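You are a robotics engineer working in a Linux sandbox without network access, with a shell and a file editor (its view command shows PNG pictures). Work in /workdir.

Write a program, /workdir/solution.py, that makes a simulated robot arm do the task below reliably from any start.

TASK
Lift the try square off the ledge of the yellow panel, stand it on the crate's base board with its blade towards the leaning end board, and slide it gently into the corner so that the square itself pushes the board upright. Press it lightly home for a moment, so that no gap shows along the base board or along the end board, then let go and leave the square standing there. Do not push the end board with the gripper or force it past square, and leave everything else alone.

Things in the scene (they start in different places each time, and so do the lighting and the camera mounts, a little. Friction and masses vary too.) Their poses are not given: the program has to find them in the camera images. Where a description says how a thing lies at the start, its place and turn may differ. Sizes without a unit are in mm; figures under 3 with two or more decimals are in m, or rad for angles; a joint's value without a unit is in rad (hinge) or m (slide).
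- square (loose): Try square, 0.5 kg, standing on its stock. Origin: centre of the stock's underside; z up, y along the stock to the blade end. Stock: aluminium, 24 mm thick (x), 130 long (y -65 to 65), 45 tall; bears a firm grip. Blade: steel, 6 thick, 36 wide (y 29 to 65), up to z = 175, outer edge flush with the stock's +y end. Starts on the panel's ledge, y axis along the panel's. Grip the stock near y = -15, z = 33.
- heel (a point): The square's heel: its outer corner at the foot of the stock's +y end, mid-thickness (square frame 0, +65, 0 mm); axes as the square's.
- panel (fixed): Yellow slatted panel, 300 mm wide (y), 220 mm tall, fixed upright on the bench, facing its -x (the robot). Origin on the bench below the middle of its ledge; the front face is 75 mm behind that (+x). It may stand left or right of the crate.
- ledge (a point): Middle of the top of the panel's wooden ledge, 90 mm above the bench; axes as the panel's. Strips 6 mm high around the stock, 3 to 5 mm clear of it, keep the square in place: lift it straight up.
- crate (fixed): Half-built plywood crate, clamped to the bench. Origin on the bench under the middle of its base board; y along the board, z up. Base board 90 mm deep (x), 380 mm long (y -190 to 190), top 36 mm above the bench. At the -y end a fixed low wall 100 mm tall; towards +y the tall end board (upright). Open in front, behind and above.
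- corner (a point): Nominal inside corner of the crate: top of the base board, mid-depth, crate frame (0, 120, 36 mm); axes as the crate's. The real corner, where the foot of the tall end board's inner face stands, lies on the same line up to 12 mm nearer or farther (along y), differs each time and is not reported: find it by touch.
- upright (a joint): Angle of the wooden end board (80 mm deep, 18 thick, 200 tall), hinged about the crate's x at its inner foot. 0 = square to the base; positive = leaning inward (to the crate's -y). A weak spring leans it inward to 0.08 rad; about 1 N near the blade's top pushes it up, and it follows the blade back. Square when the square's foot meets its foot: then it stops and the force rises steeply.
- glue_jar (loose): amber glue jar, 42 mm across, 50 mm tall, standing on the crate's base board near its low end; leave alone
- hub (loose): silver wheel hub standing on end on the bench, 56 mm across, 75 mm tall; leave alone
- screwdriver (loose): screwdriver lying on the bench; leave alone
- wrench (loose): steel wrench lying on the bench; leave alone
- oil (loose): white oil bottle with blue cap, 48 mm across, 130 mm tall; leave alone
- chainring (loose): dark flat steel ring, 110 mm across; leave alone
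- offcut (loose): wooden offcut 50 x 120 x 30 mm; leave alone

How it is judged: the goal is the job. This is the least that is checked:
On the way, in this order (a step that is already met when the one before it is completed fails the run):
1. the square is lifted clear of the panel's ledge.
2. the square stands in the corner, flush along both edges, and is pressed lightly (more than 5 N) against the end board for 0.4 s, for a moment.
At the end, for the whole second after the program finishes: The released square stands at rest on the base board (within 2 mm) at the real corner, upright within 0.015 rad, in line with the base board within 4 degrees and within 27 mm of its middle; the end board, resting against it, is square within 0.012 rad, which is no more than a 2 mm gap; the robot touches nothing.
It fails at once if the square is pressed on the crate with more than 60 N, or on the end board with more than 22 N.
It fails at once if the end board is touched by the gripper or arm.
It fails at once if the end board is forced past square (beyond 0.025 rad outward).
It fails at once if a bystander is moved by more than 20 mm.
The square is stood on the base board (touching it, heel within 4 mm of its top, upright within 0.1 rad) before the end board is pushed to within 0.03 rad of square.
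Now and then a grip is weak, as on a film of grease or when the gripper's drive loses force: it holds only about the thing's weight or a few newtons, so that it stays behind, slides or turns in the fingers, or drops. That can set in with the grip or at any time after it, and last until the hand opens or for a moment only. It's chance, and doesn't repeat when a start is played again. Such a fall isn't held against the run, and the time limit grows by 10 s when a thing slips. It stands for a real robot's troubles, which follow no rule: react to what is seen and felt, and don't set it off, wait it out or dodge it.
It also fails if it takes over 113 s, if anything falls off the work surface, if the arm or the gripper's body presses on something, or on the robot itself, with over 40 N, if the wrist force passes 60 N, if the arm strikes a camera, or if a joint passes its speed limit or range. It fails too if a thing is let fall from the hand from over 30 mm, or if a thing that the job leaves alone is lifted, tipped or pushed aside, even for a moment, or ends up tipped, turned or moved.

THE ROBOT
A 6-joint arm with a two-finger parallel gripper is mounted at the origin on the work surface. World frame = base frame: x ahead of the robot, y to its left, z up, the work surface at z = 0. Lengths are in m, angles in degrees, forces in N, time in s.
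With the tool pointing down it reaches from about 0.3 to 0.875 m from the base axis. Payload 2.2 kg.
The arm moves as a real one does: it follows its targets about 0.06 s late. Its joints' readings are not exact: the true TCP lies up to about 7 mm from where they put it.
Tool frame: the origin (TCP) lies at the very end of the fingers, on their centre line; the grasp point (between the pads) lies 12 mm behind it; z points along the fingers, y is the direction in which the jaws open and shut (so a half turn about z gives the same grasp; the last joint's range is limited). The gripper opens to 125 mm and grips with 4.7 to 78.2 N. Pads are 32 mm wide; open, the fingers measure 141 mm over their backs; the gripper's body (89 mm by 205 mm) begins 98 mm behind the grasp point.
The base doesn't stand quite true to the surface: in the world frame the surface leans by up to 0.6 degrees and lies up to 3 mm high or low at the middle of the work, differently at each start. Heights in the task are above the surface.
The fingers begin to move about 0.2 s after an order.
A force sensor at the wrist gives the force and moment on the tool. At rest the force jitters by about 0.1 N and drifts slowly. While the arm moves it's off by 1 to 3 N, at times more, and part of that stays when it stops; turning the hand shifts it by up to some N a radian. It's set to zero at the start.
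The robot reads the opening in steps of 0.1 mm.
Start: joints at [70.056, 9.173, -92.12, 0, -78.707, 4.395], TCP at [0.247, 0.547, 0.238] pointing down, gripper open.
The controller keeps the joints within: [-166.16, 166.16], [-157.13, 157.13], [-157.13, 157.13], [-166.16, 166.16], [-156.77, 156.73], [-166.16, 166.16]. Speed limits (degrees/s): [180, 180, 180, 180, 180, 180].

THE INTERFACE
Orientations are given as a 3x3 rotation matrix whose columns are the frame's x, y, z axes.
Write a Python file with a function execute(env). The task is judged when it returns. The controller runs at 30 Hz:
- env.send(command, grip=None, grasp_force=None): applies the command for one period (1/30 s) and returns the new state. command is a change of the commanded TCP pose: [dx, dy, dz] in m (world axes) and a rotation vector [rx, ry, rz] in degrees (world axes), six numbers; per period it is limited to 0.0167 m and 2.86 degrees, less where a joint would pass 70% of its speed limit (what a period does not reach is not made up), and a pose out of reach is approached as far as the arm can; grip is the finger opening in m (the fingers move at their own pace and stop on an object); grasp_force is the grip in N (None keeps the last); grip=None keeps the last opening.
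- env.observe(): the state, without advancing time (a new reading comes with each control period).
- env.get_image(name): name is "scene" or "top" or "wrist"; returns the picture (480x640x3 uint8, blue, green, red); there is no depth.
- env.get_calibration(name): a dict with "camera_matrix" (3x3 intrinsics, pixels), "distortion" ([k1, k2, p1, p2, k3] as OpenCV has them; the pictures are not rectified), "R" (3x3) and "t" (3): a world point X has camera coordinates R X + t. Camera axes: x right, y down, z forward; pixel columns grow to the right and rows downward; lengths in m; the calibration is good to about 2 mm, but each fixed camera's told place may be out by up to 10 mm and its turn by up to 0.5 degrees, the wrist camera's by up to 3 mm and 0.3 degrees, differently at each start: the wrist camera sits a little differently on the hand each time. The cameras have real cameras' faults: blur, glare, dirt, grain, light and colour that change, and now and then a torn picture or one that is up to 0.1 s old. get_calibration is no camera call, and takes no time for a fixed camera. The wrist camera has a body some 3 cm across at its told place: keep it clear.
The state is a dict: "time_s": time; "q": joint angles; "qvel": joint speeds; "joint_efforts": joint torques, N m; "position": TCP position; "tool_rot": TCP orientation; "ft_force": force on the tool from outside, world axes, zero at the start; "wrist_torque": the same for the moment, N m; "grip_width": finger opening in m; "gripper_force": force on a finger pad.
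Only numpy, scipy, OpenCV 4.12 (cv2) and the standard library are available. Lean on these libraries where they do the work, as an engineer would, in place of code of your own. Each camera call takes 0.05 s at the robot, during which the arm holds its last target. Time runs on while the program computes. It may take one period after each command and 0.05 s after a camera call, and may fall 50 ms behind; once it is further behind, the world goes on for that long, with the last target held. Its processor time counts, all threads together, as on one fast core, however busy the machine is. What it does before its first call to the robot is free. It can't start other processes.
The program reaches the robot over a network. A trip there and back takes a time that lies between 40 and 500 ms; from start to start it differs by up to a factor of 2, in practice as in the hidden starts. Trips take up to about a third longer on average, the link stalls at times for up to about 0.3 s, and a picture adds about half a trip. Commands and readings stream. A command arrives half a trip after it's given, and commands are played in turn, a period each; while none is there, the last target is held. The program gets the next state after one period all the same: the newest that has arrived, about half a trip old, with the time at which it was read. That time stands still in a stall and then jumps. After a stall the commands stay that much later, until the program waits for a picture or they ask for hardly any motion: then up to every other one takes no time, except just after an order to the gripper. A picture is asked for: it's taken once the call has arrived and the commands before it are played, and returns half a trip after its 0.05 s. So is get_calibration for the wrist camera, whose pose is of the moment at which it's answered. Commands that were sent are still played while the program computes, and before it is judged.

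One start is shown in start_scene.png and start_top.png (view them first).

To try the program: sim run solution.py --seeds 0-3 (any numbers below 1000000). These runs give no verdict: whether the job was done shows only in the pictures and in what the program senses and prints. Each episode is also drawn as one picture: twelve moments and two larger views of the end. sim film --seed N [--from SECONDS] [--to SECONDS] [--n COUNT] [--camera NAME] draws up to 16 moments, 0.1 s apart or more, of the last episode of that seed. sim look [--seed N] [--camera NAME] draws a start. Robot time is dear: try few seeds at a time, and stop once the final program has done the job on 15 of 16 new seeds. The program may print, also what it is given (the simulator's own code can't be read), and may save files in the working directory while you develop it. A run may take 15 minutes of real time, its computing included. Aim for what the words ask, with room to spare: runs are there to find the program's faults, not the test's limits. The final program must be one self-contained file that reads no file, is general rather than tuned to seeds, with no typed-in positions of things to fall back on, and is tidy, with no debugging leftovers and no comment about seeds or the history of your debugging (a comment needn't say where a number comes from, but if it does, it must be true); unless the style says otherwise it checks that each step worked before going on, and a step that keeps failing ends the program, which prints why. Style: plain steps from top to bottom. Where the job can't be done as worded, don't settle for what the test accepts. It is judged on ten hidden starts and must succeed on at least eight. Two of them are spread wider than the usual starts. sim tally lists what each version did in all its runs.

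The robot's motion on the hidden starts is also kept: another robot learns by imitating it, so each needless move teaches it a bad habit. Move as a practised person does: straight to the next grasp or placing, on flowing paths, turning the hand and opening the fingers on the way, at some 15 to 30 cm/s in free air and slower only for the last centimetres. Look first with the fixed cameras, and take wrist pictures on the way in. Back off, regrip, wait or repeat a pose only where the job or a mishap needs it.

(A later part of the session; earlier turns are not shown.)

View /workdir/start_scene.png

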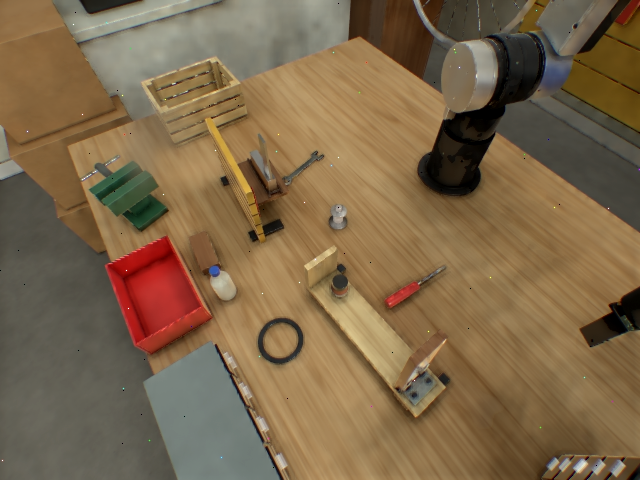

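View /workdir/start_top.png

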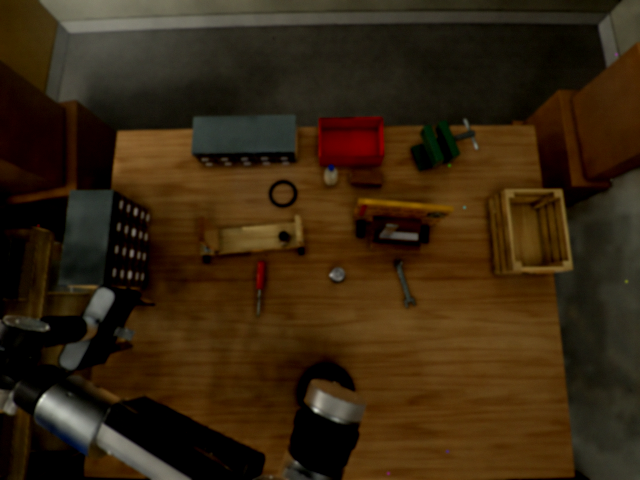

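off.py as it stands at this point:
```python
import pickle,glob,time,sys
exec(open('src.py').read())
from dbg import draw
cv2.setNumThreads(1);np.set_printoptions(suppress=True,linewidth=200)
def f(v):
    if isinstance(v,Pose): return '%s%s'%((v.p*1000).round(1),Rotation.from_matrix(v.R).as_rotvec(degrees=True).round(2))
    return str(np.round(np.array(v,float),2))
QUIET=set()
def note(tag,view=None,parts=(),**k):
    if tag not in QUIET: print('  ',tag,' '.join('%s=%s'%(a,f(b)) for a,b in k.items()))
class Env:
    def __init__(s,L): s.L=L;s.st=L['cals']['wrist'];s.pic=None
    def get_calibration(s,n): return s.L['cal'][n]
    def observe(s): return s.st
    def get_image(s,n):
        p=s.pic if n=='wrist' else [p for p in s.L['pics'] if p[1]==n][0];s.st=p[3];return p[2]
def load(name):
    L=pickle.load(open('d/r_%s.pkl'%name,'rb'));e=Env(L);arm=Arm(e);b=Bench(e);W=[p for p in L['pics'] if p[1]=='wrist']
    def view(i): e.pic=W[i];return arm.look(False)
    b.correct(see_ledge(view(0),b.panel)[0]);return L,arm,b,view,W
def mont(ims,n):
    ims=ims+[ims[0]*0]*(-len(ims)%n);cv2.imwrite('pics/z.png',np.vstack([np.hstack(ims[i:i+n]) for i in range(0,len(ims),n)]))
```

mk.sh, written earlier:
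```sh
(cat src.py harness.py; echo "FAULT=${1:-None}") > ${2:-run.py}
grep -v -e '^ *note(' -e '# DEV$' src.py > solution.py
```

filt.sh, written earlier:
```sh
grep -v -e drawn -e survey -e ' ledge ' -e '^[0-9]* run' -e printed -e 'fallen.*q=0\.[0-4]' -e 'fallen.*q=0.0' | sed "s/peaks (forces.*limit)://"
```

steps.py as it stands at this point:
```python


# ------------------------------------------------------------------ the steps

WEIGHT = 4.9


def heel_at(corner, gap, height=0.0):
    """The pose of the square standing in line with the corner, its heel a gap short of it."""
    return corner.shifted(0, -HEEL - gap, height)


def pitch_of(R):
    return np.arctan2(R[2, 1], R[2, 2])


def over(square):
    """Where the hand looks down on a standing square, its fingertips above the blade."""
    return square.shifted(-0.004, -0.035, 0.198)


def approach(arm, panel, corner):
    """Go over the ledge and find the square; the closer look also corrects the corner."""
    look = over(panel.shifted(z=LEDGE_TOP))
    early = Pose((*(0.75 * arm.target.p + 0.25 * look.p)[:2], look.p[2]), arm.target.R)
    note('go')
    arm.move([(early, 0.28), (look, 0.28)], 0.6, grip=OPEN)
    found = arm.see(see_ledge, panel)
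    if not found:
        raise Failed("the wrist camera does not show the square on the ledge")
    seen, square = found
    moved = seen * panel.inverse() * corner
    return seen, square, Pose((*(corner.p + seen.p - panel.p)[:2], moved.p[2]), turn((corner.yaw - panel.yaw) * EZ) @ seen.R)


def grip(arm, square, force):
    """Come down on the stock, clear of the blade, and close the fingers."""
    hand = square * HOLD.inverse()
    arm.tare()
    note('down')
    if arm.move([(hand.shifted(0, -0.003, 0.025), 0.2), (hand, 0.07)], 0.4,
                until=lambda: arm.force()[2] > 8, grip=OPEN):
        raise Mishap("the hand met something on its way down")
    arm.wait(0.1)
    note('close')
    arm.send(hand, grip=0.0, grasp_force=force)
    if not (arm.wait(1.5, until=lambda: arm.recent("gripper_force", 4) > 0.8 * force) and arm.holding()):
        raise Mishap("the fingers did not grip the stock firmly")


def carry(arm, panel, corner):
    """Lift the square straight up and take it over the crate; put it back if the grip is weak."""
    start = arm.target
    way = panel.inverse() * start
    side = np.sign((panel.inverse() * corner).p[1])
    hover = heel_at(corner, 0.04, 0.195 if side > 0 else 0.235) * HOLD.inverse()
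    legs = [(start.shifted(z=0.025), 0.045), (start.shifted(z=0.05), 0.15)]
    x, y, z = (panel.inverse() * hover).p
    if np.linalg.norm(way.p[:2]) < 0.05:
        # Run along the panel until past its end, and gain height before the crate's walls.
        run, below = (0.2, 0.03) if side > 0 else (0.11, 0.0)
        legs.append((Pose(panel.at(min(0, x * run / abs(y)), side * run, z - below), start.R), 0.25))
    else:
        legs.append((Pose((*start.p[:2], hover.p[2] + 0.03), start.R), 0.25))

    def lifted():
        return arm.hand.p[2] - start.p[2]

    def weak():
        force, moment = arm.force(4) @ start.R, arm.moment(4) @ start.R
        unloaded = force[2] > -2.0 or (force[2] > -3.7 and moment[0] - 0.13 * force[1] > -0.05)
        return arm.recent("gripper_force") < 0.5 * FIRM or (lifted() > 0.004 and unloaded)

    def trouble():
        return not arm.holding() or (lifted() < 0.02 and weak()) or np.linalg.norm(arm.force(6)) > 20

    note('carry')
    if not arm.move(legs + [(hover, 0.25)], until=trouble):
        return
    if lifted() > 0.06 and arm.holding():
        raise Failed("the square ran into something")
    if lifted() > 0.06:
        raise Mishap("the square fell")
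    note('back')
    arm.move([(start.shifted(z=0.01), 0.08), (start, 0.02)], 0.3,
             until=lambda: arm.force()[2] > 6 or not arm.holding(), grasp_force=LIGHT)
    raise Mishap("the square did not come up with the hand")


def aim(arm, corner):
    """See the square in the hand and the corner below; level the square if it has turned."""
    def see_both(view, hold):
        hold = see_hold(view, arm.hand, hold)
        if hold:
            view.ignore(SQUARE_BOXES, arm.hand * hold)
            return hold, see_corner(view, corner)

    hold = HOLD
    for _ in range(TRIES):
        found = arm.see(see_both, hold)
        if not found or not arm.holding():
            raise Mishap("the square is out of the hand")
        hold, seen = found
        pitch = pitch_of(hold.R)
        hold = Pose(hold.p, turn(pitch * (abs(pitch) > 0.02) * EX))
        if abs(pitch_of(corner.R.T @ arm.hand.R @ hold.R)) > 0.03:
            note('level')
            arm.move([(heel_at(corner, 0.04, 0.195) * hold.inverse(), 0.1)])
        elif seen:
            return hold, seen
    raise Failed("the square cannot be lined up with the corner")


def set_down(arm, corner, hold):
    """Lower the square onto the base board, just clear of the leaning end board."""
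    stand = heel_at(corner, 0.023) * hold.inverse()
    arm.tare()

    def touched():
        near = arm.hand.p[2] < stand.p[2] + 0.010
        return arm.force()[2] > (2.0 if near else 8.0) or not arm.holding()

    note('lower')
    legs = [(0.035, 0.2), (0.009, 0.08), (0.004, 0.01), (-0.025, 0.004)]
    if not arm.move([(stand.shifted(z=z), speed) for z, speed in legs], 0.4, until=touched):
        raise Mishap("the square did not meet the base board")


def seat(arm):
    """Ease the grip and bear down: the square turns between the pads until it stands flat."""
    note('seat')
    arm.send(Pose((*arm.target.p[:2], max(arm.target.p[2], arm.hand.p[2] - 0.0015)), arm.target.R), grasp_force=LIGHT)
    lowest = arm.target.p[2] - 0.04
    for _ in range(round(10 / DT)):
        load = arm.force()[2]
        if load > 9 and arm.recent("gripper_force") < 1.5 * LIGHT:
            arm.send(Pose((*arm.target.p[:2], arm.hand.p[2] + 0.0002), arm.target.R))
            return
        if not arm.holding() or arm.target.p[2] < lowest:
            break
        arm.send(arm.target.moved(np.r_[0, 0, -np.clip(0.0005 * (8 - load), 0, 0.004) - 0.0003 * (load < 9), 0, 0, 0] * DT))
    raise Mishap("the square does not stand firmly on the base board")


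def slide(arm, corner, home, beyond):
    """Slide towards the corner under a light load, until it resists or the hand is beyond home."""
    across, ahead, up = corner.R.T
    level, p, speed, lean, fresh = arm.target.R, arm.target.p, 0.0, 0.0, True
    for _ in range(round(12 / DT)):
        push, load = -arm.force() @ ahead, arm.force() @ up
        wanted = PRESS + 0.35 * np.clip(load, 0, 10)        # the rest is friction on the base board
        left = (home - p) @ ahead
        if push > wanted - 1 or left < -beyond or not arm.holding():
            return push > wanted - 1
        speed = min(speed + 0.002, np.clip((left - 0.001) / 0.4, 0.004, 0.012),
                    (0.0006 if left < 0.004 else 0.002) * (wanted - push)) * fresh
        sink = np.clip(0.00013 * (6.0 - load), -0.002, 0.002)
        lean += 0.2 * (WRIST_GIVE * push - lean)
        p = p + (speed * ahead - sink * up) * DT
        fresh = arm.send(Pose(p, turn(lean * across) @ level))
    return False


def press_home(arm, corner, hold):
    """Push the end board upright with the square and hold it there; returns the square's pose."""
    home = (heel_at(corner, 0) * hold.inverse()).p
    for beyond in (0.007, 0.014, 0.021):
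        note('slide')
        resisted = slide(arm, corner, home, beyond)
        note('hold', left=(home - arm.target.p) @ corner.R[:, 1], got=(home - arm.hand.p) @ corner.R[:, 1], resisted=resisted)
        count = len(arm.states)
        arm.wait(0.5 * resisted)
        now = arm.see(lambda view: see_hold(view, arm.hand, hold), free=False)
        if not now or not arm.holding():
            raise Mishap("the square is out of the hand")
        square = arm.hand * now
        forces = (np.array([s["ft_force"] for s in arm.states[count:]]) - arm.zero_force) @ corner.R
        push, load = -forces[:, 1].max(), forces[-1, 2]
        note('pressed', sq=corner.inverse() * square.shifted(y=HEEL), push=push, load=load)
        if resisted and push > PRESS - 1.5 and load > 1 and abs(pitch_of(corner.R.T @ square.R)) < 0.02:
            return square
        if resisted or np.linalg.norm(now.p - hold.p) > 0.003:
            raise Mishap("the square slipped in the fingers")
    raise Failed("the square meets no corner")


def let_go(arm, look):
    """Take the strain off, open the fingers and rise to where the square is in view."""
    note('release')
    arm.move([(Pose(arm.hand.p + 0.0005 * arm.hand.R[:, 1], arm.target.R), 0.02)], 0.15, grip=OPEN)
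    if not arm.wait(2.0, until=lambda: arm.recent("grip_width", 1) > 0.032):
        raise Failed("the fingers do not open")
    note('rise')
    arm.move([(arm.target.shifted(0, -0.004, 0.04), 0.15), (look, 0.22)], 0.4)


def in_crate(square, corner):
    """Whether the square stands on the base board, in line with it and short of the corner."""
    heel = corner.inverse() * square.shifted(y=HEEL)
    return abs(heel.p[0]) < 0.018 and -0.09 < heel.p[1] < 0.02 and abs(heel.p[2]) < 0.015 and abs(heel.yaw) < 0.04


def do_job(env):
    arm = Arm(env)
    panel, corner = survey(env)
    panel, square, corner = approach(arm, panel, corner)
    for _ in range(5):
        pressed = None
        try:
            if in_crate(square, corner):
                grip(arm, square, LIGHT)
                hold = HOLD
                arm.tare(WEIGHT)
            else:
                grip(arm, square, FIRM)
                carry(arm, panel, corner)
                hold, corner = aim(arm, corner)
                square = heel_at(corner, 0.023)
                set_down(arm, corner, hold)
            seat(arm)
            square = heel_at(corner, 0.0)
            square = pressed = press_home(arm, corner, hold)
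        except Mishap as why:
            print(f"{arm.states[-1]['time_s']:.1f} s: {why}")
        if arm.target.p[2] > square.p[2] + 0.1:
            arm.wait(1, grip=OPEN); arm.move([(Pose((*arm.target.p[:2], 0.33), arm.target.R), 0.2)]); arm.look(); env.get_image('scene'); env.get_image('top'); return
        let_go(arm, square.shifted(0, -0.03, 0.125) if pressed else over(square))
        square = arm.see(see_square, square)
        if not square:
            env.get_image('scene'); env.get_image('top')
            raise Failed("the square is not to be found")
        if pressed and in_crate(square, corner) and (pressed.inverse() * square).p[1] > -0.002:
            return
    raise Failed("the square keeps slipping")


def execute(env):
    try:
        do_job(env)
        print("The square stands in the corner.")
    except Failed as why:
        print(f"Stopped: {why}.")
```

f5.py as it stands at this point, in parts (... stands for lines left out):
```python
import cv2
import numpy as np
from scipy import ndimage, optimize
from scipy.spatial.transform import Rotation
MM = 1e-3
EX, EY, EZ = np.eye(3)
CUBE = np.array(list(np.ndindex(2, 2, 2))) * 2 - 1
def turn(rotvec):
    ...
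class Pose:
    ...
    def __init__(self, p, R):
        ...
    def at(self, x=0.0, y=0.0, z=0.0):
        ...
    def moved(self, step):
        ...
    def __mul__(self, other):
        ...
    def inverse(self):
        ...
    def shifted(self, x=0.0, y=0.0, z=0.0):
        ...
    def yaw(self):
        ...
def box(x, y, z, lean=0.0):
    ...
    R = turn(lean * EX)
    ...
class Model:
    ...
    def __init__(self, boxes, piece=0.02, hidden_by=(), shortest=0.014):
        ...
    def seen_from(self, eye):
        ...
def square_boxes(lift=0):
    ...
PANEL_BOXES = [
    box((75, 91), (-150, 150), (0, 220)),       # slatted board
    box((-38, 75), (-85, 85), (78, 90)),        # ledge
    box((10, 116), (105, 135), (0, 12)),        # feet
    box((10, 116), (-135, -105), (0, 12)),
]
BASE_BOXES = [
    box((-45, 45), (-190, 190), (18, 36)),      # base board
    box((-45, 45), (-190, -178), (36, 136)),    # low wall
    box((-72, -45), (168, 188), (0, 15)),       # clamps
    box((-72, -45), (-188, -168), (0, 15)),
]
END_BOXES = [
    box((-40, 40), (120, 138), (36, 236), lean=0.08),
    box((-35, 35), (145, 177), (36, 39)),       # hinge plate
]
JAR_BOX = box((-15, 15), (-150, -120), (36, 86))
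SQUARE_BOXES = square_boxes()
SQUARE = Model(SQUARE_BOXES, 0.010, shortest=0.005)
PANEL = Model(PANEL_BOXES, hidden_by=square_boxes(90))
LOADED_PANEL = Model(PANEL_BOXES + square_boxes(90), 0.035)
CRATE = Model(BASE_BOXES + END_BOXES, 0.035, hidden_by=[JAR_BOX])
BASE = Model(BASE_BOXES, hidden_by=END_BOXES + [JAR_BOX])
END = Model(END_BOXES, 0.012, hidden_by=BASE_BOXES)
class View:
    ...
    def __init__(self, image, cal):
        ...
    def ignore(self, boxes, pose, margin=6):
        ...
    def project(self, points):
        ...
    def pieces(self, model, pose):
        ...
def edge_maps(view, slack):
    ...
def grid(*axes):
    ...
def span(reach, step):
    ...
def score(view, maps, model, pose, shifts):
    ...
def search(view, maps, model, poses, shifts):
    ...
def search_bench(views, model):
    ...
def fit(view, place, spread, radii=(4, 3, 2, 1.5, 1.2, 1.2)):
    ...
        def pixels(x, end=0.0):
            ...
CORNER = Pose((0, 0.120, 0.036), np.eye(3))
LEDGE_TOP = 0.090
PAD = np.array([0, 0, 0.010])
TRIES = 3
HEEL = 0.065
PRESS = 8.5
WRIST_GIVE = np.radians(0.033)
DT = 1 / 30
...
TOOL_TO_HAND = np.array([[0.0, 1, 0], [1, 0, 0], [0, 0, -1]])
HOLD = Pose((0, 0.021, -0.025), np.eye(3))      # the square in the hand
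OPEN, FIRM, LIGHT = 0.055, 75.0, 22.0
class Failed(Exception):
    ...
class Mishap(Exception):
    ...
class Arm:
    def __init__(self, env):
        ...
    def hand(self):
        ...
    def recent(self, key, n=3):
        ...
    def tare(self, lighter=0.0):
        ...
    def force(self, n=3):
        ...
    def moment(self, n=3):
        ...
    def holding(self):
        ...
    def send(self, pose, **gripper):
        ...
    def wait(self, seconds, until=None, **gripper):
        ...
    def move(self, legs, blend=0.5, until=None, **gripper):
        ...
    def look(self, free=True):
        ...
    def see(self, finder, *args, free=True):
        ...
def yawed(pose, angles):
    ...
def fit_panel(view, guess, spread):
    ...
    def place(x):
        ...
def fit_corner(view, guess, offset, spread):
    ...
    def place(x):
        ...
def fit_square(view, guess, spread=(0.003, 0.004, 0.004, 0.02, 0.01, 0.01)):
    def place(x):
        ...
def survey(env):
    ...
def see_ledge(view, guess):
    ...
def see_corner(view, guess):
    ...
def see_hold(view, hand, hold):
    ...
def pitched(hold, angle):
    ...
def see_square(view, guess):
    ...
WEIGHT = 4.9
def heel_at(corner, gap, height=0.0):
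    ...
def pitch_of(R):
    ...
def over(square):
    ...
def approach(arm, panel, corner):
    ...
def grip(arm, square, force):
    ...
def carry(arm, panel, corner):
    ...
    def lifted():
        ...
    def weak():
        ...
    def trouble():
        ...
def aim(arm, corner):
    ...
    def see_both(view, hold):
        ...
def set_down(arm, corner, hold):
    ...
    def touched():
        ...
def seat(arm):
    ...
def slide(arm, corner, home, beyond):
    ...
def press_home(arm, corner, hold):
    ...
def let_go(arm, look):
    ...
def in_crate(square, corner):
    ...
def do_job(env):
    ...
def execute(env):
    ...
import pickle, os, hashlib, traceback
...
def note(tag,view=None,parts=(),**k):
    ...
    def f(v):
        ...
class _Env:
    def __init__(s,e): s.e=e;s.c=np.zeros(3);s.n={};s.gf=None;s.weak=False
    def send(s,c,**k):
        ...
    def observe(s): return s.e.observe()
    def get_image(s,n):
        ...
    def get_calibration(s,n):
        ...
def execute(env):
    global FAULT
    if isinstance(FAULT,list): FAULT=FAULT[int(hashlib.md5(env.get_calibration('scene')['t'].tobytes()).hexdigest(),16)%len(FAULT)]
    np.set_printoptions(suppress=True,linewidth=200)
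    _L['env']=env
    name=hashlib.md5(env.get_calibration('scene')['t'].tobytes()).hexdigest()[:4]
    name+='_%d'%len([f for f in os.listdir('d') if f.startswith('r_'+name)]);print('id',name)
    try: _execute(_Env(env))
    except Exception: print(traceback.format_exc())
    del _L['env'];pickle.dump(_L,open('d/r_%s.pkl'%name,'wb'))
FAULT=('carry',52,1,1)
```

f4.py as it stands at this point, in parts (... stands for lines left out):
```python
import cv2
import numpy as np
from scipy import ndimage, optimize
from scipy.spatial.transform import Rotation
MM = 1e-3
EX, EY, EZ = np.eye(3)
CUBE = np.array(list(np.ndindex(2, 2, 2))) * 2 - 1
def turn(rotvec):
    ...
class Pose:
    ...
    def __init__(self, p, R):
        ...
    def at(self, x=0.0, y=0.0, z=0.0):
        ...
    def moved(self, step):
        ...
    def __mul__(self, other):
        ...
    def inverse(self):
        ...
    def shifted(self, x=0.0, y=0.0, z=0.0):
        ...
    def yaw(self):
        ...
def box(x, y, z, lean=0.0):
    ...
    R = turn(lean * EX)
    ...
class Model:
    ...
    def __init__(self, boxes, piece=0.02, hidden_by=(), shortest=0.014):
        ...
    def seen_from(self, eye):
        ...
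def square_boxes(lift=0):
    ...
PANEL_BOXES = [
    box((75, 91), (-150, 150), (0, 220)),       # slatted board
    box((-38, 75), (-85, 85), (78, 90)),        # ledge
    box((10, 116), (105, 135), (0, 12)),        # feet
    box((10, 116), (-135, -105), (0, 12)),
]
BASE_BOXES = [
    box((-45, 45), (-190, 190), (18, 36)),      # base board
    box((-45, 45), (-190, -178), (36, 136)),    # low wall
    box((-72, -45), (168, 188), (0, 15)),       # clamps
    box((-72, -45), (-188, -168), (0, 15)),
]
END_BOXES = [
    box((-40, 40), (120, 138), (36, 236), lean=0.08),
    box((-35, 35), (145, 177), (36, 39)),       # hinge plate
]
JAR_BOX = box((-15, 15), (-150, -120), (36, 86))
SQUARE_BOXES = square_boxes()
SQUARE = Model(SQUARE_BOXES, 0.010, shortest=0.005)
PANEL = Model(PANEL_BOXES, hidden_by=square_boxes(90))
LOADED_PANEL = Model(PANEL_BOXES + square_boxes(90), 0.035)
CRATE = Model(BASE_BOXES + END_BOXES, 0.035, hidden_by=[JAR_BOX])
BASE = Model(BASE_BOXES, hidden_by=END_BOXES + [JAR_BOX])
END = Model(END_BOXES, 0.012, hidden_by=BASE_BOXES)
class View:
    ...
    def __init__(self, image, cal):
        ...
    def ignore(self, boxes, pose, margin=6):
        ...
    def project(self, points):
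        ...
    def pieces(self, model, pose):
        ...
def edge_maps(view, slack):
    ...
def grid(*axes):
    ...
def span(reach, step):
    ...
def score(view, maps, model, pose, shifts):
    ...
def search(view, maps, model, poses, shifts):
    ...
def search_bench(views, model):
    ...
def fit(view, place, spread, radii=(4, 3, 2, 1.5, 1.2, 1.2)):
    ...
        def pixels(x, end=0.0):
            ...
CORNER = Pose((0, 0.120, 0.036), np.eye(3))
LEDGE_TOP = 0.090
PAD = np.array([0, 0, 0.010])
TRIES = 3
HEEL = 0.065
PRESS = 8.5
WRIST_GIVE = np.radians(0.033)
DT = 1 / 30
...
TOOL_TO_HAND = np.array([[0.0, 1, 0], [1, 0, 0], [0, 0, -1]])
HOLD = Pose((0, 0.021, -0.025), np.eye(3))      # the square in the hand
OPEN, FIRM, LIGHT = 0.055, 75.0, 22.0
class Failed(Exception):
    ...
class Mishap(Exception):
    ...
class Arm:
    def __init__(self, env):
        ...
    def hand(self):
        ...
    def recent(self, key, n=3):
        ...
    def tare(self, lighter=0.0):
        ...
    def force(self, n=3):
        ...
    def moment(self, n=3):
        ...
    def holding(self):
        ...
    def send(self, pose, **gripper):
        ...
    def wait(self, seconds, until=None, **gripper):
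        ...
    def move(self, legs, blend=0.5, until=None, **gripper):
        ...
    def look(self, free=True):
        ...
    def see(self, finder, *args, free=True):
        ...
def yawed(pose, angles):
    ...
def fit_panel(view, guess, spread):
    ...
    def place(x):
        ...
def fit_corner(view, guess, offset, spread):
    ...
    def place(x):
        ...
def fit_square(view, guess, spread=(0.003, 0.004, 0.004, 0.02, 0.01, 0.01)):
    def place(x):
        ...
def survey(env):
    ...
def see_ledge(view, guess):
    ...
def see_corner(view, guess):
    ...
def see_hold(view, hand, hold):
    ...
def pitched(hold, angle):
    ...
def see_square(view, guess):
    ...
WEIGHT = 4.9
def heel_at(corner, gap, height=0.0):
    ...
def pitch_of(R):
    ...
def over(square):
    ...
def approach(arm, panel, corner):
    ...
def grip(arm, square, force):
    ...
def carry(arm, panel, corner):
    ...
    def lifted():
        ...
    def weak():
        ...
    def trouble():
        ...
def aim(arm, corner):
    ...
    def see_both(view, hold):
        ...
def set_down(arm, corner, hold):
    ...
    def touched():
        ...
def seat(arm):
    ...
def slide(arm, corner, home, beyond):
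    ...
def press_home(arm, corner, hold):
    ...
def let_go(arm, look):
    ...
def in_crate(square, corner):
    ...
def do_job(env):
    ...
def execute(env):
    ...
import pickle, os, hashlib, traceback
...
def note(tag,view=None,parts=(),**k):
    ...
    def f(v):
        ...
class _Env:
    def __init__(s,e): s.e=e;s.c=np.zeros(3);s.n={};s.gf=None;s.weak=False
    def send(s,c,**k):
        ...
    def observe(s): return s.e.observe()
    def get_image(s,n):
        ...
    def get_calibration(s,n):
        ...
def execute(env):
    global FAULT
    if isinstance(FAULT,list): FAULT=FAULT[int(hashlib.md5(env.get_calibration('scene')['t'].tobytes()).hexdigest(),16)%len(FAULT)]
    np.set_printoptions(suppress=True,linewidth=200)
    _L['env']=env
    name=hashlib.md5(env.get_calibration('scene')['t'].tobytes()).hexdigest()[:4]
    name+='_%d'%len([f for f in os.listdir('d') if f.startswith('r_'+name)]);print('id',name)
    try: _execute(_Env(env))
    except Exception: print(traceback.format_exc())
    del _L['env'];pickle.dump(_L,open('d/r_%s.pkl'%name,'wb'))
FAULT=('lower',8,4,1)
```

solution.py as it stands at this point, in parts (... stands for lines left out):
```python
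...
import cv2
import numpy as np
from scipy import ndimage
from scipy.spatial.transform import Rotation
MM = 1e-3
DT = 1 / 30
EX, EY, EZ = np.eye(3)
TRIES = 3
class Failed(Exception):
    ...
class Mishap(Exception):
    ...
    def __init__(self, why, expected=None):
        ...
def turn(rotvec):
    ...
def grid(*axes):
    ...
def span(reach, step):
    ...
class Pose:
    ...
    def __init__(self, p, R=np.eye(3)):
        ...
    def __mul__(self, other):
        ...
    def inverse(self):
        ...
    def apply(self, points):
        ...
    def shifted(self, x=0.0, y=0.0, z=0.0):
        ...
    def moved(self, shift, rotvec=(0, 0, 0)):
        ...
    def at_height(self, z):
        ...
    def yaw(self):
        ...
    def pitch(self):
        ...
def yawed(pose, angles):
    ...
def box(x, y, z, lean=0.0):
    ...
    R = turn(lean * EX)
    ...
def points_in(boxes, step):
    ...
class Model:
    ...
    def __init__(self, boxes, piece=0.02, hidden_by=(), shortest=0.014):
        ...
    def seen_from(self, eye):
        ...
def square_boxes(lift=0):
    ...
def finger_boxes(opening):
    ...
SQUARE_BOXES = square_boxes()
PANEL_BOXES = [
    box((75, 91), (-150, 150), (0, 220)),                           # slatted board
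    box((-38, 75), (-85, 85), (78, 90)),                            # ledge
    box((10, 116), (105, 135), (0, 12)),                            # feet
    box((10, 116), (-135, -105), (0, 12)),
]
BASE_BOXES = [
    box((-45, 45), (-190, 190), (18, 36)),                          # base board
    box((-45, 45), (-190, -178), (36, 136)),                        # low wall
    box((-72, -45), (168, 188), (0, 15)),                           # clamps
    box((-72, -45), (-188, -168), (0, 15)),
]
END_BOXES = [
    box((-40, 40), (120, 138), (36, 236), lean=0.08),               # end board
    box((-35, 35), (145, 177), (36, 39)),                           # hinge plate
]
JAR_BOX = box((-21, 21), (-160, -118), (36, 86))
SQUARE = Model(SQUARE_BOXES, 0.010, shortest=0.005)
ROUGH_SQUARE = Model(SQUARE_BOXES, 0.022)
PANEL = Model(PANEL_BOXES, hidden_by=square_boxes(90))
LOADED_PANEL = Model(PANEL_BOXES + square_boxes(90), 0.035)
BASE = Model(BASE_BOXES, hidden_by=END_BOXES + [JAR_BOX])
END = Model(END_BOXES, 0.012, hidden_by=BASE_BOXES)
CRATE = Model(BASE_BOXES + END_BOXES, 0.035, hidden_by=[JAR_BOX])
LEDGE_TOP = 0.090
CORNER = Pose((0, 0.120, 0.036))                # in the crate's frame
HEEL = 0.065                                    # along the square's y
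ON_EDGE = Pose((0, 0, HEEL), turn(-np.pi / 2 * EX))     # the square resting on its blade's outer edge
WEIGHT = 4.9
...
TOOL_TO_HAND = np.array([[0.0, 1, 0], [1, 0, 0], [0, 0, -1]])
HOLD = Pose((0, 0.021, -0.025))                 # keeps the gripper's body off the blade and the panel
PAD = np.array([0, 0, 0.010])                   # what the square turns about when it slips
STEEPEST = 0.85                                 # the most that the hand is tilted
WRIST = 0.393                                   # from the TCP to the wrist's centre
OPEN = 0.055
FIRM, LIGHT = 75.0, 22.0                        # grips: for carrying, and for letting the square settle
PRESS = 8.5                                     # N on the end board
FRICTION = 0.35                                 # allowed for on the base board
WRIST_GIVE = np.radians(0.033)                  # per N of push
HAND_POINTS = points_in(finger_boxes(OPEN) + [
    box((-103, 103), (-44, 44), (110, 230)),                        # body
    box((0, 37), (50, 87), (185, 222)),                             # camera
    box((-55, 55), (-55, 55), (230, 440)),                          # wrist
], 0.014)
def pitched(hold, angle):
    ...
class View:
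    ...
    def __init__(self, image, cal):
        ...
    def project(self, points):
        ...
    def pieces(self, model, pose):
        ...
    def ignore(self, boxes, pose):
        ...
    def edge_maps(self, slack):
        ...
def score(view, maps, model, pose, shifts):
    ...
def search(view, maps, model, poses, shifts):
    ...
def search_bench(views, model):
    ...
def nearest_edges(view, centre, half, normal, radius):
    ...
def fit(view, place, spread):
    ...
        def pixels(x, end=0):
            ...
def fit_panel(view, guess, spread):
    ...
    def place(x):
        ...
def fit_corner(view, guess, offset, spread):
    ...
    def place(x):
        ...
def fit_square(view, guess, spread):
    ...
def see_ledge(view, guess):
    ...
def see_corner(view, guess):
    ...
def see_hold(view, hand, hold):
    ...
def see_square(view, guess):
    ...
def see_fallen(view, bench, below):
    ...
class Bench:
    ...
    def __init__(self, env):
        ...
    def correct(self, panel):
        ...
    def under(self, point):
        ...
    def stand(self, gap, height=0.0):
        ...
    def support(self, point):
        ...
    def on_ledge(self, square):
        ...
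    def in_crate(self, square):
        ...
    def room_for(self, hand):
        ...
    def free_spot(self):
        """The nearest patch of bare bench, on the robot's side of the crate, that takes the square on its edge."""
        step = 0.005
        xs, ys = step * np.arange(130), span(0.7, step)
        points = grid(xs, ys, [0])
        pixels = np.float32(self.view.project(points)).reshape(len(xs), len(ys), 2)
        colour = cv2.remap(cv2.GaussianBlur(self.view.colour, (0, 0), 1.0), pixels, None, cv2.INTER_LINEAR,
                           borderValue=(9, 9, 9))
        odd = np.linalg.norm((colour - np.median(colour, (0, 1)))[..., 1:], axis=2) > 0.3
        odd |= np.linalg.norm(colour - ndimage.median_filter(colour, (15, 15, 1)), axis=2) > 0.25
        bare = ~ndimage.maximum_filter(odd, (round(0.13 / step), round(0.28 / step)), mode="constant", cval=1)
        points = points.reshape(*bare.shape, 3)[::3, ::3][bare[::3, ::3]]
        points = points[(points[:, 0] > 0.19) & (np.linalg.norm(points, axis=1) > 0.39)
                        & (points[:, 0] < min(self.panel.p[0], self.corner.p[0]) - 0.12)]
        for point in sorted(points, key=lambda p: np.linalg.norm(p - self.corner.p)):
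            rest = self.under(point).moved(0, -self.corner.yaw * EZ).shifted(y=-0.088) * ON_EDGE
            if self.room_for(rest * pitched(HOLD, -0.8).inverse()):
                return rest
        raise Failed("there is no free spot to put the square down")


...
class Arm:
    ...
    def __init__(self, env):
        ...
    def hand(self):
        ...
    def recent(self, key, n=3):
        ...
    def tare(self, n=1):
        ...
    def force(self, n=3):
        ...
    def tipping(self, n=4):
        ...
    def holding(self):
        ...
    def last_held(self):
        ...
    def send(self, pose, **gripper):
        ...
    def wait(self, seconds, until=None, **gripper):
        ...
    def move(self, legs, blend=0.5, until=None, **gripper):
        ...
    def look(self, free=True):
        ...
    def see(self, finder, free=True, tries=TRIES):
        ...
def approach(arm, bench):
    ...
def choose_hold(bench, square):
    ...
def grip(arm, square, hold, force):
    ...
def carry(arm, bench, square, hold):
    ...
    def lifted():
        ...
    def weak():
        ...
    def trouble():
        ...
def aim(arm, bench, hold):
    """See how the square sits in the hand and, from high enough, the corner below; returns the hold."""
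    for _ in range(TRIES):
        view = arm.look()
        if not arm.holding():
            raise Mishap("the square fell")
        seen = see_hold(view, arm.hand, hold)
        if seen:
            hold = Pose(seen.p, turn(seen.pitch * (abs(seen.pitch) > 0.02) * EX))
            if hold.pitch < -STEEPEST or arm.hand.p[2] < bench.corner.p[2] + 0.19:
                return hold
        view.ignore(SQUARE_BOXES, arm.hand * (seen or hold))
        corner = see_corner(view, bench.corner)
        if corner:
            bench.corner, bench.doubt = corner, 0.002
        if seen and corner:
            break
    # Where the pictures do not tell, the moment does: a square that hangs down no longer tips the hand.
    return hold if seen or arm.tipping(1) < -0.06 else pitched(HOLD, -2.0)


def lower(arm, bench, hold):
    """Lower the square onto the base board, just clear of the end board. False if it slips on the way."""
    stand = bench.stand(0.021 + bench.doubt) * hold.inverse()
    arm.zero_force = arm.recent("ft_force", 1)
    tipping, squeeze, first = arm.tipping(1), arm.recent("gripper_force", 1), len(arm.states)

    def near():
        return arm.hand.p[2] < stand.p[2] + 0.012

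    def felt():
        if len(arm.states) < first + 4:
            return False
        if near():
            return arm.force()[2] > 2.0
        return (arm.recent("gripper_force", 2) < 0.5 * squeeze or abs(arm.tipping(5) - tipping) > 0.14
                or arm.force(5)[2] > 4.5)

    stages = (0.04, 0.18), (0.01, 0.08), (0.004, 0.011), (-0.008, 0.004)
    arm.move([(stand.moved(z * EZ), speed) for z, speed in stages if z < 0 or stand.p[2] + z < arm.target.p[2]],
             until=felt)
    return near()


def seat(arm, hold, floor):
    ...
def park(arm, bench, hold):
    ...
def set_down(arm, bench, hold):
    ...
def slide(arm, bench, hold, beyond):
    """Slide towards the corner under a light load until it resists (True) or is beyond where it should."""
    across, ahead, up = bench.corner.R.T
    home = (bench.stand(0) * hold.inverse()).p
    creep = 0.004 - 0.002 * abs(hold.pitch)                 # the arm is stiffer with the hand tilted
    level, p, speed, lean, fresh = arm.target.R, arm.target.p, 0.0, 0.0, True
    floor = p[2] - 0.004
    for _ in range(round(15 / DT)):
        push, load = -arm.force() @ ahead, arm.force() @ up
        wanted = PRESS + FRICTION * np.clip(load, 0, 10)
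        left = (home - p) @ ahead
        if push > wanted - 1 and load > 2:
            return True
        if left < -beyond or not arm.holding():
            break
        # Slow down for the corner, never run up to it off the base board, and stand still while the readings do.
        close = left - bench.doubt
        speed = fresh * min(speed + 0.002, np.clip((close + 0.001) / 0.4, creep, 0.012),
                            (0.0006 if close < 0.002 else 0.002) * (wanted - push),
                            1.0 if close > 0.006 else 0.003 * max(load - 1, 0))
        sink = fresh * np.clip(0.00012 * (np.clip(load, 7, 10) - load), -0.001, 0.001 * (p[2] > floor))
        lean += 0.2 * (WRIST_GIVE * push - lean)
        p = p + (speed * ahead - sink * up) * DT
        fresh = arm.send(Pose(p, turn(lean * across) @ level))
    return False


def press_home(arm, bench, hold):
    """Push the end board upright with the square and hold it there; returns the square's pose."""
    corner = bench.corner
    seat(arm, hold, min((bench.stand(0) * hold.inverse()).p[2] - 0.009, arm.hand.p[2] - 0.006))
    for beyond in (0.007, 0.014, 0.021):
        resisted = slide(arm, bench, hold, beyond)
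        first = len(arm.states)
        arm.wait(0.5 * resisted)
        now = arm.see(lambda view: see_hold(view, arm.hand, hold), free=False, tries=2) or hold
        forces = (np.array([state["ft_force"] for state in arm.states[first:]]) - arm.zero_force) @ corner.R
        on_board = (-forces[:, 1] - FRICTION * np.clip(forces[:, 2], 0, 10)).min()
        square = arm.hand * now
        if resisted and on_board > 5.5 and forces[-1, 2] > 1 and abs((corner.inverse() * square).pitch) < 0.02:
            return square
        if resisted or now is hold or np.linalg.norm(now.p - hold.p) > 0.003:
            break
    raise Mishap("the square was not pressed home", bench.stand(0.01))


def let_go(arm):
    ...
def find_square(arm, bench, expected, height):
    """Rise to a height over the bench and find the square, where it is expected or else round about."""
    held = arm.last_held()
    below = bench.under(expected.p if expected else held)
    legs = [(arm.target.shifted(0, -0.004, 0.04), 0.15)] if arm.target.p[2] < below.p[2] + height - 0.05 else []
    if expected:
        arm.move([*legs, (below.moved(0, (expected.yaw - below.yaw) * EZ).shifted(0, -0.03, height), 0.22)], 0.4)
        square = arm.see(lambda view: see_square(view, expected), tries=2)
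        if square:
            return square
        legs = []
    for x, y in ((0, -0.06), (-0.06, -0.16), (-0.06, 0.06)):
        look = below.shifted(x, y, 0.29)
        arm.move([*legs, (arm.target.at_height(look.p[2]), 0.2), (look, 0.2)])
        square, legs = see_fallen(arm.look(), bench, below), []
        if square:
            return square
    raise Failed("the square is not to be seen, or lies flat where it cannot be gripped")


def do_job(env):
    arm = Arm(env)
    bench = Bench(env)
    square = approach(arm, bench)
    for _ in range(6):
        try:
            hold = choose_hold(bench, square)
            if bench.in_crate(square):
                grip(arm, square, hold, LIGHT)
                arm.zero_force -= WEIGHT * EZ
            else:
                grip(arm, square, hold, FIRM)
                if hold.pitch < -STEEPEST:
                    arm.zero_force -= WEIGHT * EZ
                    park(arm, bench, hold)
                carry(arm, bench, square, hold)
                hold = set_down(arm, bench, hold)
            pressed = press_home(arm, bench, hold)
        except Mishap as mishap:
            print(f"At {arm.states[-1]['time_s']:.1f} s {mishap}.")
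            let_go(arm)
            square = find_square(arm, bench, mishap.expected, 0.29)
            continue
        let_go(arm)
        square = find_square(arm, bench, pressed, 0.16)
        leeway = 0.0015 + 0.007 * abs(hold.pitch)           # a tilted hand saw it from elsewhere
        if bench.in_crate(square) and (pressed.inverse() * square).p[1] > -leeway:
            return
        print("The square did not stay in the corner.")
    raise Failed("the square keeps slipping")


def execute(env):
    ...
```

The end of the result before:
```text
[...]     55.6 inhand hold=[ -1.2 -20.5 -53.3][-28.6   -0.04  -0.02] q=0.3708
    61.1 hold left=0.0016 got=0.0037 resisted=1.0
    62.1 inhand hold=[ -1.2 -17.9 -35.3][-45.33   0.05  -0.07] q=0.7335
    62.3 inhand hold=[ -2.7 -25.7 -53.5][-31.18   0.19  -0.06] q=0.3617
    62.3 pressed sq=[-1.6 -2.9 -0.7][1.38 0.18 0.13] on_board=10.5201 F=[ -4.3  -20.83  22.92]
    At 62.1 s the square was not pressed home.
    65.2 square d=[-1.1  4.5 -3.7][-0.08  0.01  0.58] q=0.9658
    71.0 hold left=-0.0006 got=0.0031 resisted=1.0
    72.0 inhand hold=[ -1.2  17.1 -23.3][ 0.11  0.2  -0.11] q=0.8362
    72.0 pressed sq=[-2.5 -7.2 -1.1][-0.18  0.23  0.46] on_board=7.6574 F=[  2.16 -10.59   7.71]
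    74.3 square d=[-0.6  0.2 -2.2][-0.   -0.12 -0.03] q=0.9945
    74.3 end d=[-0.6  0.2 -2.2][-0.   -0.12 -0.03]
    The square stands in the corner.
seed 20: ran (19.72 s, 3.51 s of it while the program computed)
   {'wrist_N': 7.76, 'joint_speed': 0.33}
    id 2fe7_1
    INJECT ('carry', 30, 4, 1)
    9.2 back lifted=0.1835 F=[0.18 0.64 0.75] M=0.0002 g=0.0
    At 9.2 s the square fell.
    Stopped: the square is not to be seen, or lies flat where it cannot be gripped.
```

```bash
cd /workdir; cat > t5.py <<'E'
from off import *
import off;off.QUIET|={'survey','ledge'}
L,arm,b,view,W=load(sys.argv[1]);ims=[]
S=[l[2] for l in L['log'] if l[2]['gripper_force']>1 and l[2]['grip_width']>.02][-1];print(S['position'])
for i in range(-3,0):
    v=view(i);print(arm.hand.p);s=see_fallen(v,b,b.under(S['position']));ims.append(draw(v,SQUARE,s,k=1) if s else v.image)
mont(ims,3)
E
OMP_NUM_THREADS=1 python3 t5.py 2fe7_1 | grep -v 'q=0.[0-2]'
```

View /workdir/pics/z.png

```text
[0.47988352 0.08915526 0.20311256]
[0.48294421 0.03263078 0.28910752]
   fallen rest=[-1.57  0.  ] sq=[504.  -99.6  62.1][-90.52   1.97  -1.04] q=0.33
[ 0.424782   -0.06979052  0.29073178]
   fallen rest=[-1.57  0.  ] sq=[ 494.9 -101.7   65.2][-90.54   2.95  -3.85] q=0.39
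[0.41918239 0.15046799 0.28817851]
```

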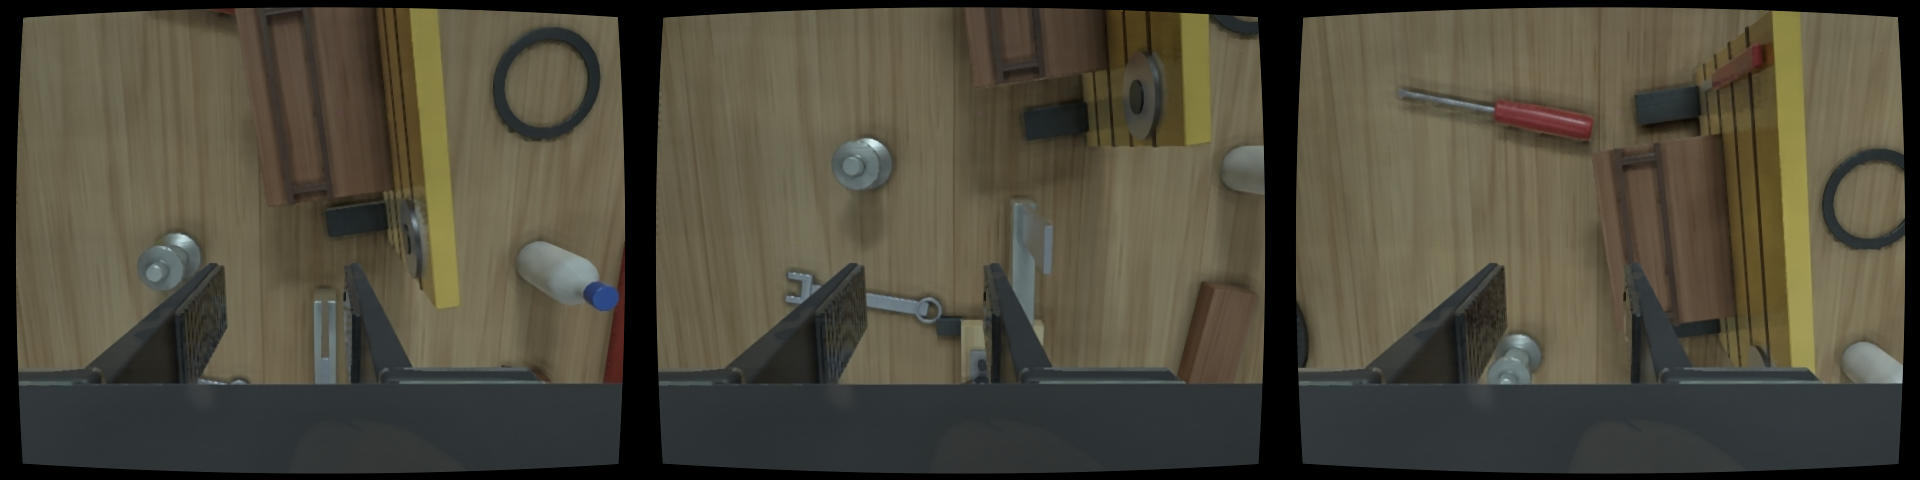

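```bash
cd /workdir; python3 - <<'E'
s=open('src.py').read()
def rep(a,b):
    global s
    assert s.count(a)==1,(s.count(a),a); s=s.replace(a,b)
rep('''    held = arm.last_held()
    below = bench.under(expected.p if expected else held)
''','''    below = bench.under(expected.p if expected else (arm.last_held() + arm.hand.p) / 2)
''')
rep('''    for x, y in ((0, -0.06), (-0.06, -0.16), (-0.06, 0.06)):
        look = below.shifted(x, y, 0.29)
''','''    for x, y in ((0, 0), (-0.05, -0.11), (-0.05, 0.11)):
        look = below.shifted(x, y - 0.08, 0.29)
''')
rep("see_fallen(arm.look(), bench, below)","see_fallen(arm.look(), bench, below.shifted(y=y))")
rep('''            if self.room_for(rest * pitched(HOLD, -0.8).inverse()):''','''            hand = rest * pitched(HOLD, -0.8).inverse()
            if all(self.room_for(hand.moved(y * EY)) for y in (-0.03, 0.06)):''')
rep("if hold.pitch < -STEEPEST or arm.hand.p[2] < bench.corner.p[2] + 0.19:","if hold.pitch < -STEEPEST or abs(arm.hand.pitch) > ASKEW or arm.hand.p[2] < bench.corner.p[2] + 0.19:")
rep("See how the square sits in the hand and, from high enough, the corner below; returns the hold.","See how the square sits in the hand and, if in good view, the corner below; returns the hold.")
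rep("WRIST = ","ASKEW = 0.25                                    # and the most for pressing, as it stiffens the arm\nWRIST = ")
rep("stand = bench.stand(0.021 + bench.doubt) * hold.inverse()","stand = bench.stand(0.021 + bench.doubt + 0.01 * abs(hold.pitch)) * hold.inverse()")
rep('''    creep = 0.004 - 0.002 * abs(hold.pitch)                 # the arm is stiffer with the hand tilted
''','')
rep("0.4, creep, 0.012)","0.4, 0.004, 0.012)")
rep('''arm.hand.p[2] - 0.006))
''','''arm.hand.p[2] - 0.006))
    if abs(hold.pitch) > ASKEW:
        raise Mishap("the square stands in the crate, but is held too much askew to press", arm.hand * hold)
''')
rep('''        leeway = 0.0015 + 0.007 * abs(hold.pitch)           # a tilted hand saw it from elsewhere
        if bench.in_crate(square) and (pressed.inverse() * square).p[1] > -leeway:''','''        if bench.in_crate(square) and pressed.inverse().apply(square.p)[1] > -0.0015:''')
open('src.py','w').write(s)
E
i=0; for f in "('carry',30,4,1)" "('lower',12,999,0)" "('carry',52,1,1)" "('lower',8,4,1)" ; do sh mk.sh "$f" f$i.py; sim run f$i.py --seeds $(echo 20 28 25 24 | cut -d' ' -f$((i+1))) | sh filt.sh; i=$((i+1)); done
```

```text
seed 20: ran (32.43 s, 1.93 s of it while the program computed)
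   {'wrist_N': 10.84, 'joint_speed': 0.33}
    id 2fe7_2
    INJECT ('carry', 30, 4, 1)
    9.4 back lifted=0.1841 F=[0.28 1.34 1.13] M=-0.1183 g=0.0
    At 9.4 s the square fell.
    11.5 fallen rest=[0. 0.] sq=[497.  -76.5  -5. ][-0.47  0.17  5.35] q=0.9122
    12.1 fallen rest=[-0.25  0.  ] sq=[496.9 -84.4   7.2][-17.57   0.26   4.88] q=0.528
    12.2 fallen rest=[0.25 0.  ] sq=[496.9 -69.5  11. ][6.66 0.55 5.78] q=0.6731
    19.0 inhand hold=[ -0.2  21.1 -23.3][0.1  0.   0.05] q=0.829
    19.0 corner d=[ 5.5  5.6 -1.7][-0.05 -0.03  0.03] q=0.8383
    27.9 hold left=-0.0054 got=-0.0013 resisted=1.0
    28.8 inhand hold=[ -0.1  21.1 -22.7][0.37 0.08 0.03] q=0.9614
    28.8 pressed sq=[0.3 1.2 2.4][ 0.23 -0.04  0.  ] on_board=7.8515 F=[ -1.42 -10.66   7.18]
    31.0 square d=[-0.3 -0.  -2. ][ 0.1  -0.11  0.11] q=0.8988
    31.0 end d=[-0.3 -0.  -2. ][ 0.1  -0.11  0.11]
    The square stands in the corner.
seed 28: ran (20.83 s, 1.86 s of it while the program computed)
   {'wrist_N': 10.48, 'joint_speed': 0.43}
    id 6e40_1
    12.5 inhand hold=[ -1.2  17.6 -25.1][-3.3  -0.03 -0.04] q=0.87
    12.6 corner d=[-5.6  1.1  0.5][-0.05 -0.01 -0.11] q=1.0
    13.7 inhand hold=[ -1.4  17.5 -25.1][-3.31  0.03 -0.04] q=0.7898
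    13.8 corner d=[ 0.3 -0.2 -0.8][-0.02 -0.02  0.08] q=0.5175
    INJECT ('lower', 12, 999, 0)
    15.5 inhand hold=[ -0.7  16.4 -31.2][-3.58  0.06 -0.06] q=0.3389
    15.7 inhand hold=[ -1.6  -0.4 -44.1][-23.19  -0.02  -0.01] q=0.8977
    17.2 inhand hold=[  0.9   0.4 -49.3][-22.27   0.05   0.05] q=0.2814
    17.4 inhand hold=[ -2.  -25.2 -58.2][-42.84   0.28  -0.16] q=0.9215
    18.9 inhand hold=[  0.9 -24.  -61. ][-44.89   0.15  -0.05] q=0.3016
    19.1 inhand hold=[ -1.3 -45.4 -33.3][-74.37   0.05  -0.06] q=0.8599
    Stopped: there is no free spot to put the square down.
seed 25: ran (22.11 s, 3.02 s of it while the program computed)
   {'wrist_N': 7.69, 'joint_speed': 0.32}
    id 8ff2_1
    INJECT ('carry', 52, 1, 1)
    11.5 back lifted=0.127 F=[-0.1  -0.18  0.21] M=0.0283 g=0.0
    At 11.5 s the square fell.
    Stopped: the square is not to be seen, or lies flat where it cannot be gripped.
seed 24: ran (48.17 s, 2.97 s of it while the program computed)
   {'wrist_N': 11.03, 'joint_speed': 0.26}
    id 6d5d_0
    11.9 inhand hold=[ -2.3  18.9 -25.3][ 0.1   0.14 -0.04] q=0.8126
    12.0 corner d=[ 0.2  2.6 -1. ][ 0.03  0.   -0.  ] q=0.4788
    INJECT ('lower', 8, 4, 1)
    13.5 inhand hold=[ -5.   24.2 -24.2][ 2.49  0.02 -0.01] q=0.2857
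    13.7 inhand hold=[ -6.6  34.  -38.6][ 5.59  0.2  -0.09] q=0.2999
    13.7 corner d=[ 0.6  0.5 -1. ][ 0.07 -0.03  0.06] q=0.6588
    At 14.3 s the square fell.
    17.1 fallen rest=[0.   0.04] sq=[ 500.5 -393.7   26. ][ 0.44  0.13 -3.65] q=0.9836
    17.4 fallen rest=[-0.25  0.  ] sq=[ 499.3 -402.3    9.7][-7.71  0.24 -3.43] q=0.6387
    17.5 fallen rest=[0.25 0.  ] sq=[ 499.7 -395.3    7. ][ 8.1   0.01 -4.01] q=0.5714
    23.2 inhand hold=[ -2.   21.5 -24.4][ 0.37  0.09 -0.01] q=0.7897
    23.3 corner d=[ 0.1 -0.8  0.4][-0.04  0.   -0.04] q=0.6365
    32.8 hold left=-0.007 got=-0.005 resisted=0.0
    33.3 inhand hold=[ -2.6  19.  -22.6][ 0.83  0.   -0.01] q=0.2443
    33.5 inhand hold=[ -2.5   6.4 -25.5][ 4.15  0.04 -0.03] q=0.3646
    34.0 inhand hold=[ -2.6  20.5 -23.3][ 1.77 -0.01 -0.02] q=0.2263
    34.2 inhand hold=[ -2.6  17.3 -22.4][-0.01 -0.02  0.01] q=0.246
    34.2 pressed sq=[-0.5  6.7 -2.1][ 0.12  0.07 -0.07] on_board=0.0716 F=[ 0.52 -1.94  5.15]
    At 34.0 s the square was not pressed home.
    36.9 square d=[-1.7 -2.3 -4.7][ 0.04 -0.01  0.42] q=0.9836
    43.4 hold left=-0.0039 got=-0.0013 resisted=1.0
    44.5 inhand hold=[ -1.9  20.7 -19.3][ 0.42  0.02 -0.18] q=0.9714
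    44.5 pressed sq=[-4.   0.9  1.4][ 0.46 -0.01  0.22] on_board=7.6711 F=[  0.93 -10.54   6.68]
    46.7 square d=[-1.   0.7 -3.8][ 0.07 -0.15 -0.24] q=0.9267
    46.7 end d=[-1.   0.7 -3.8][ 0.07 -0.15 -0.24]
    The square stands in the corner.
```

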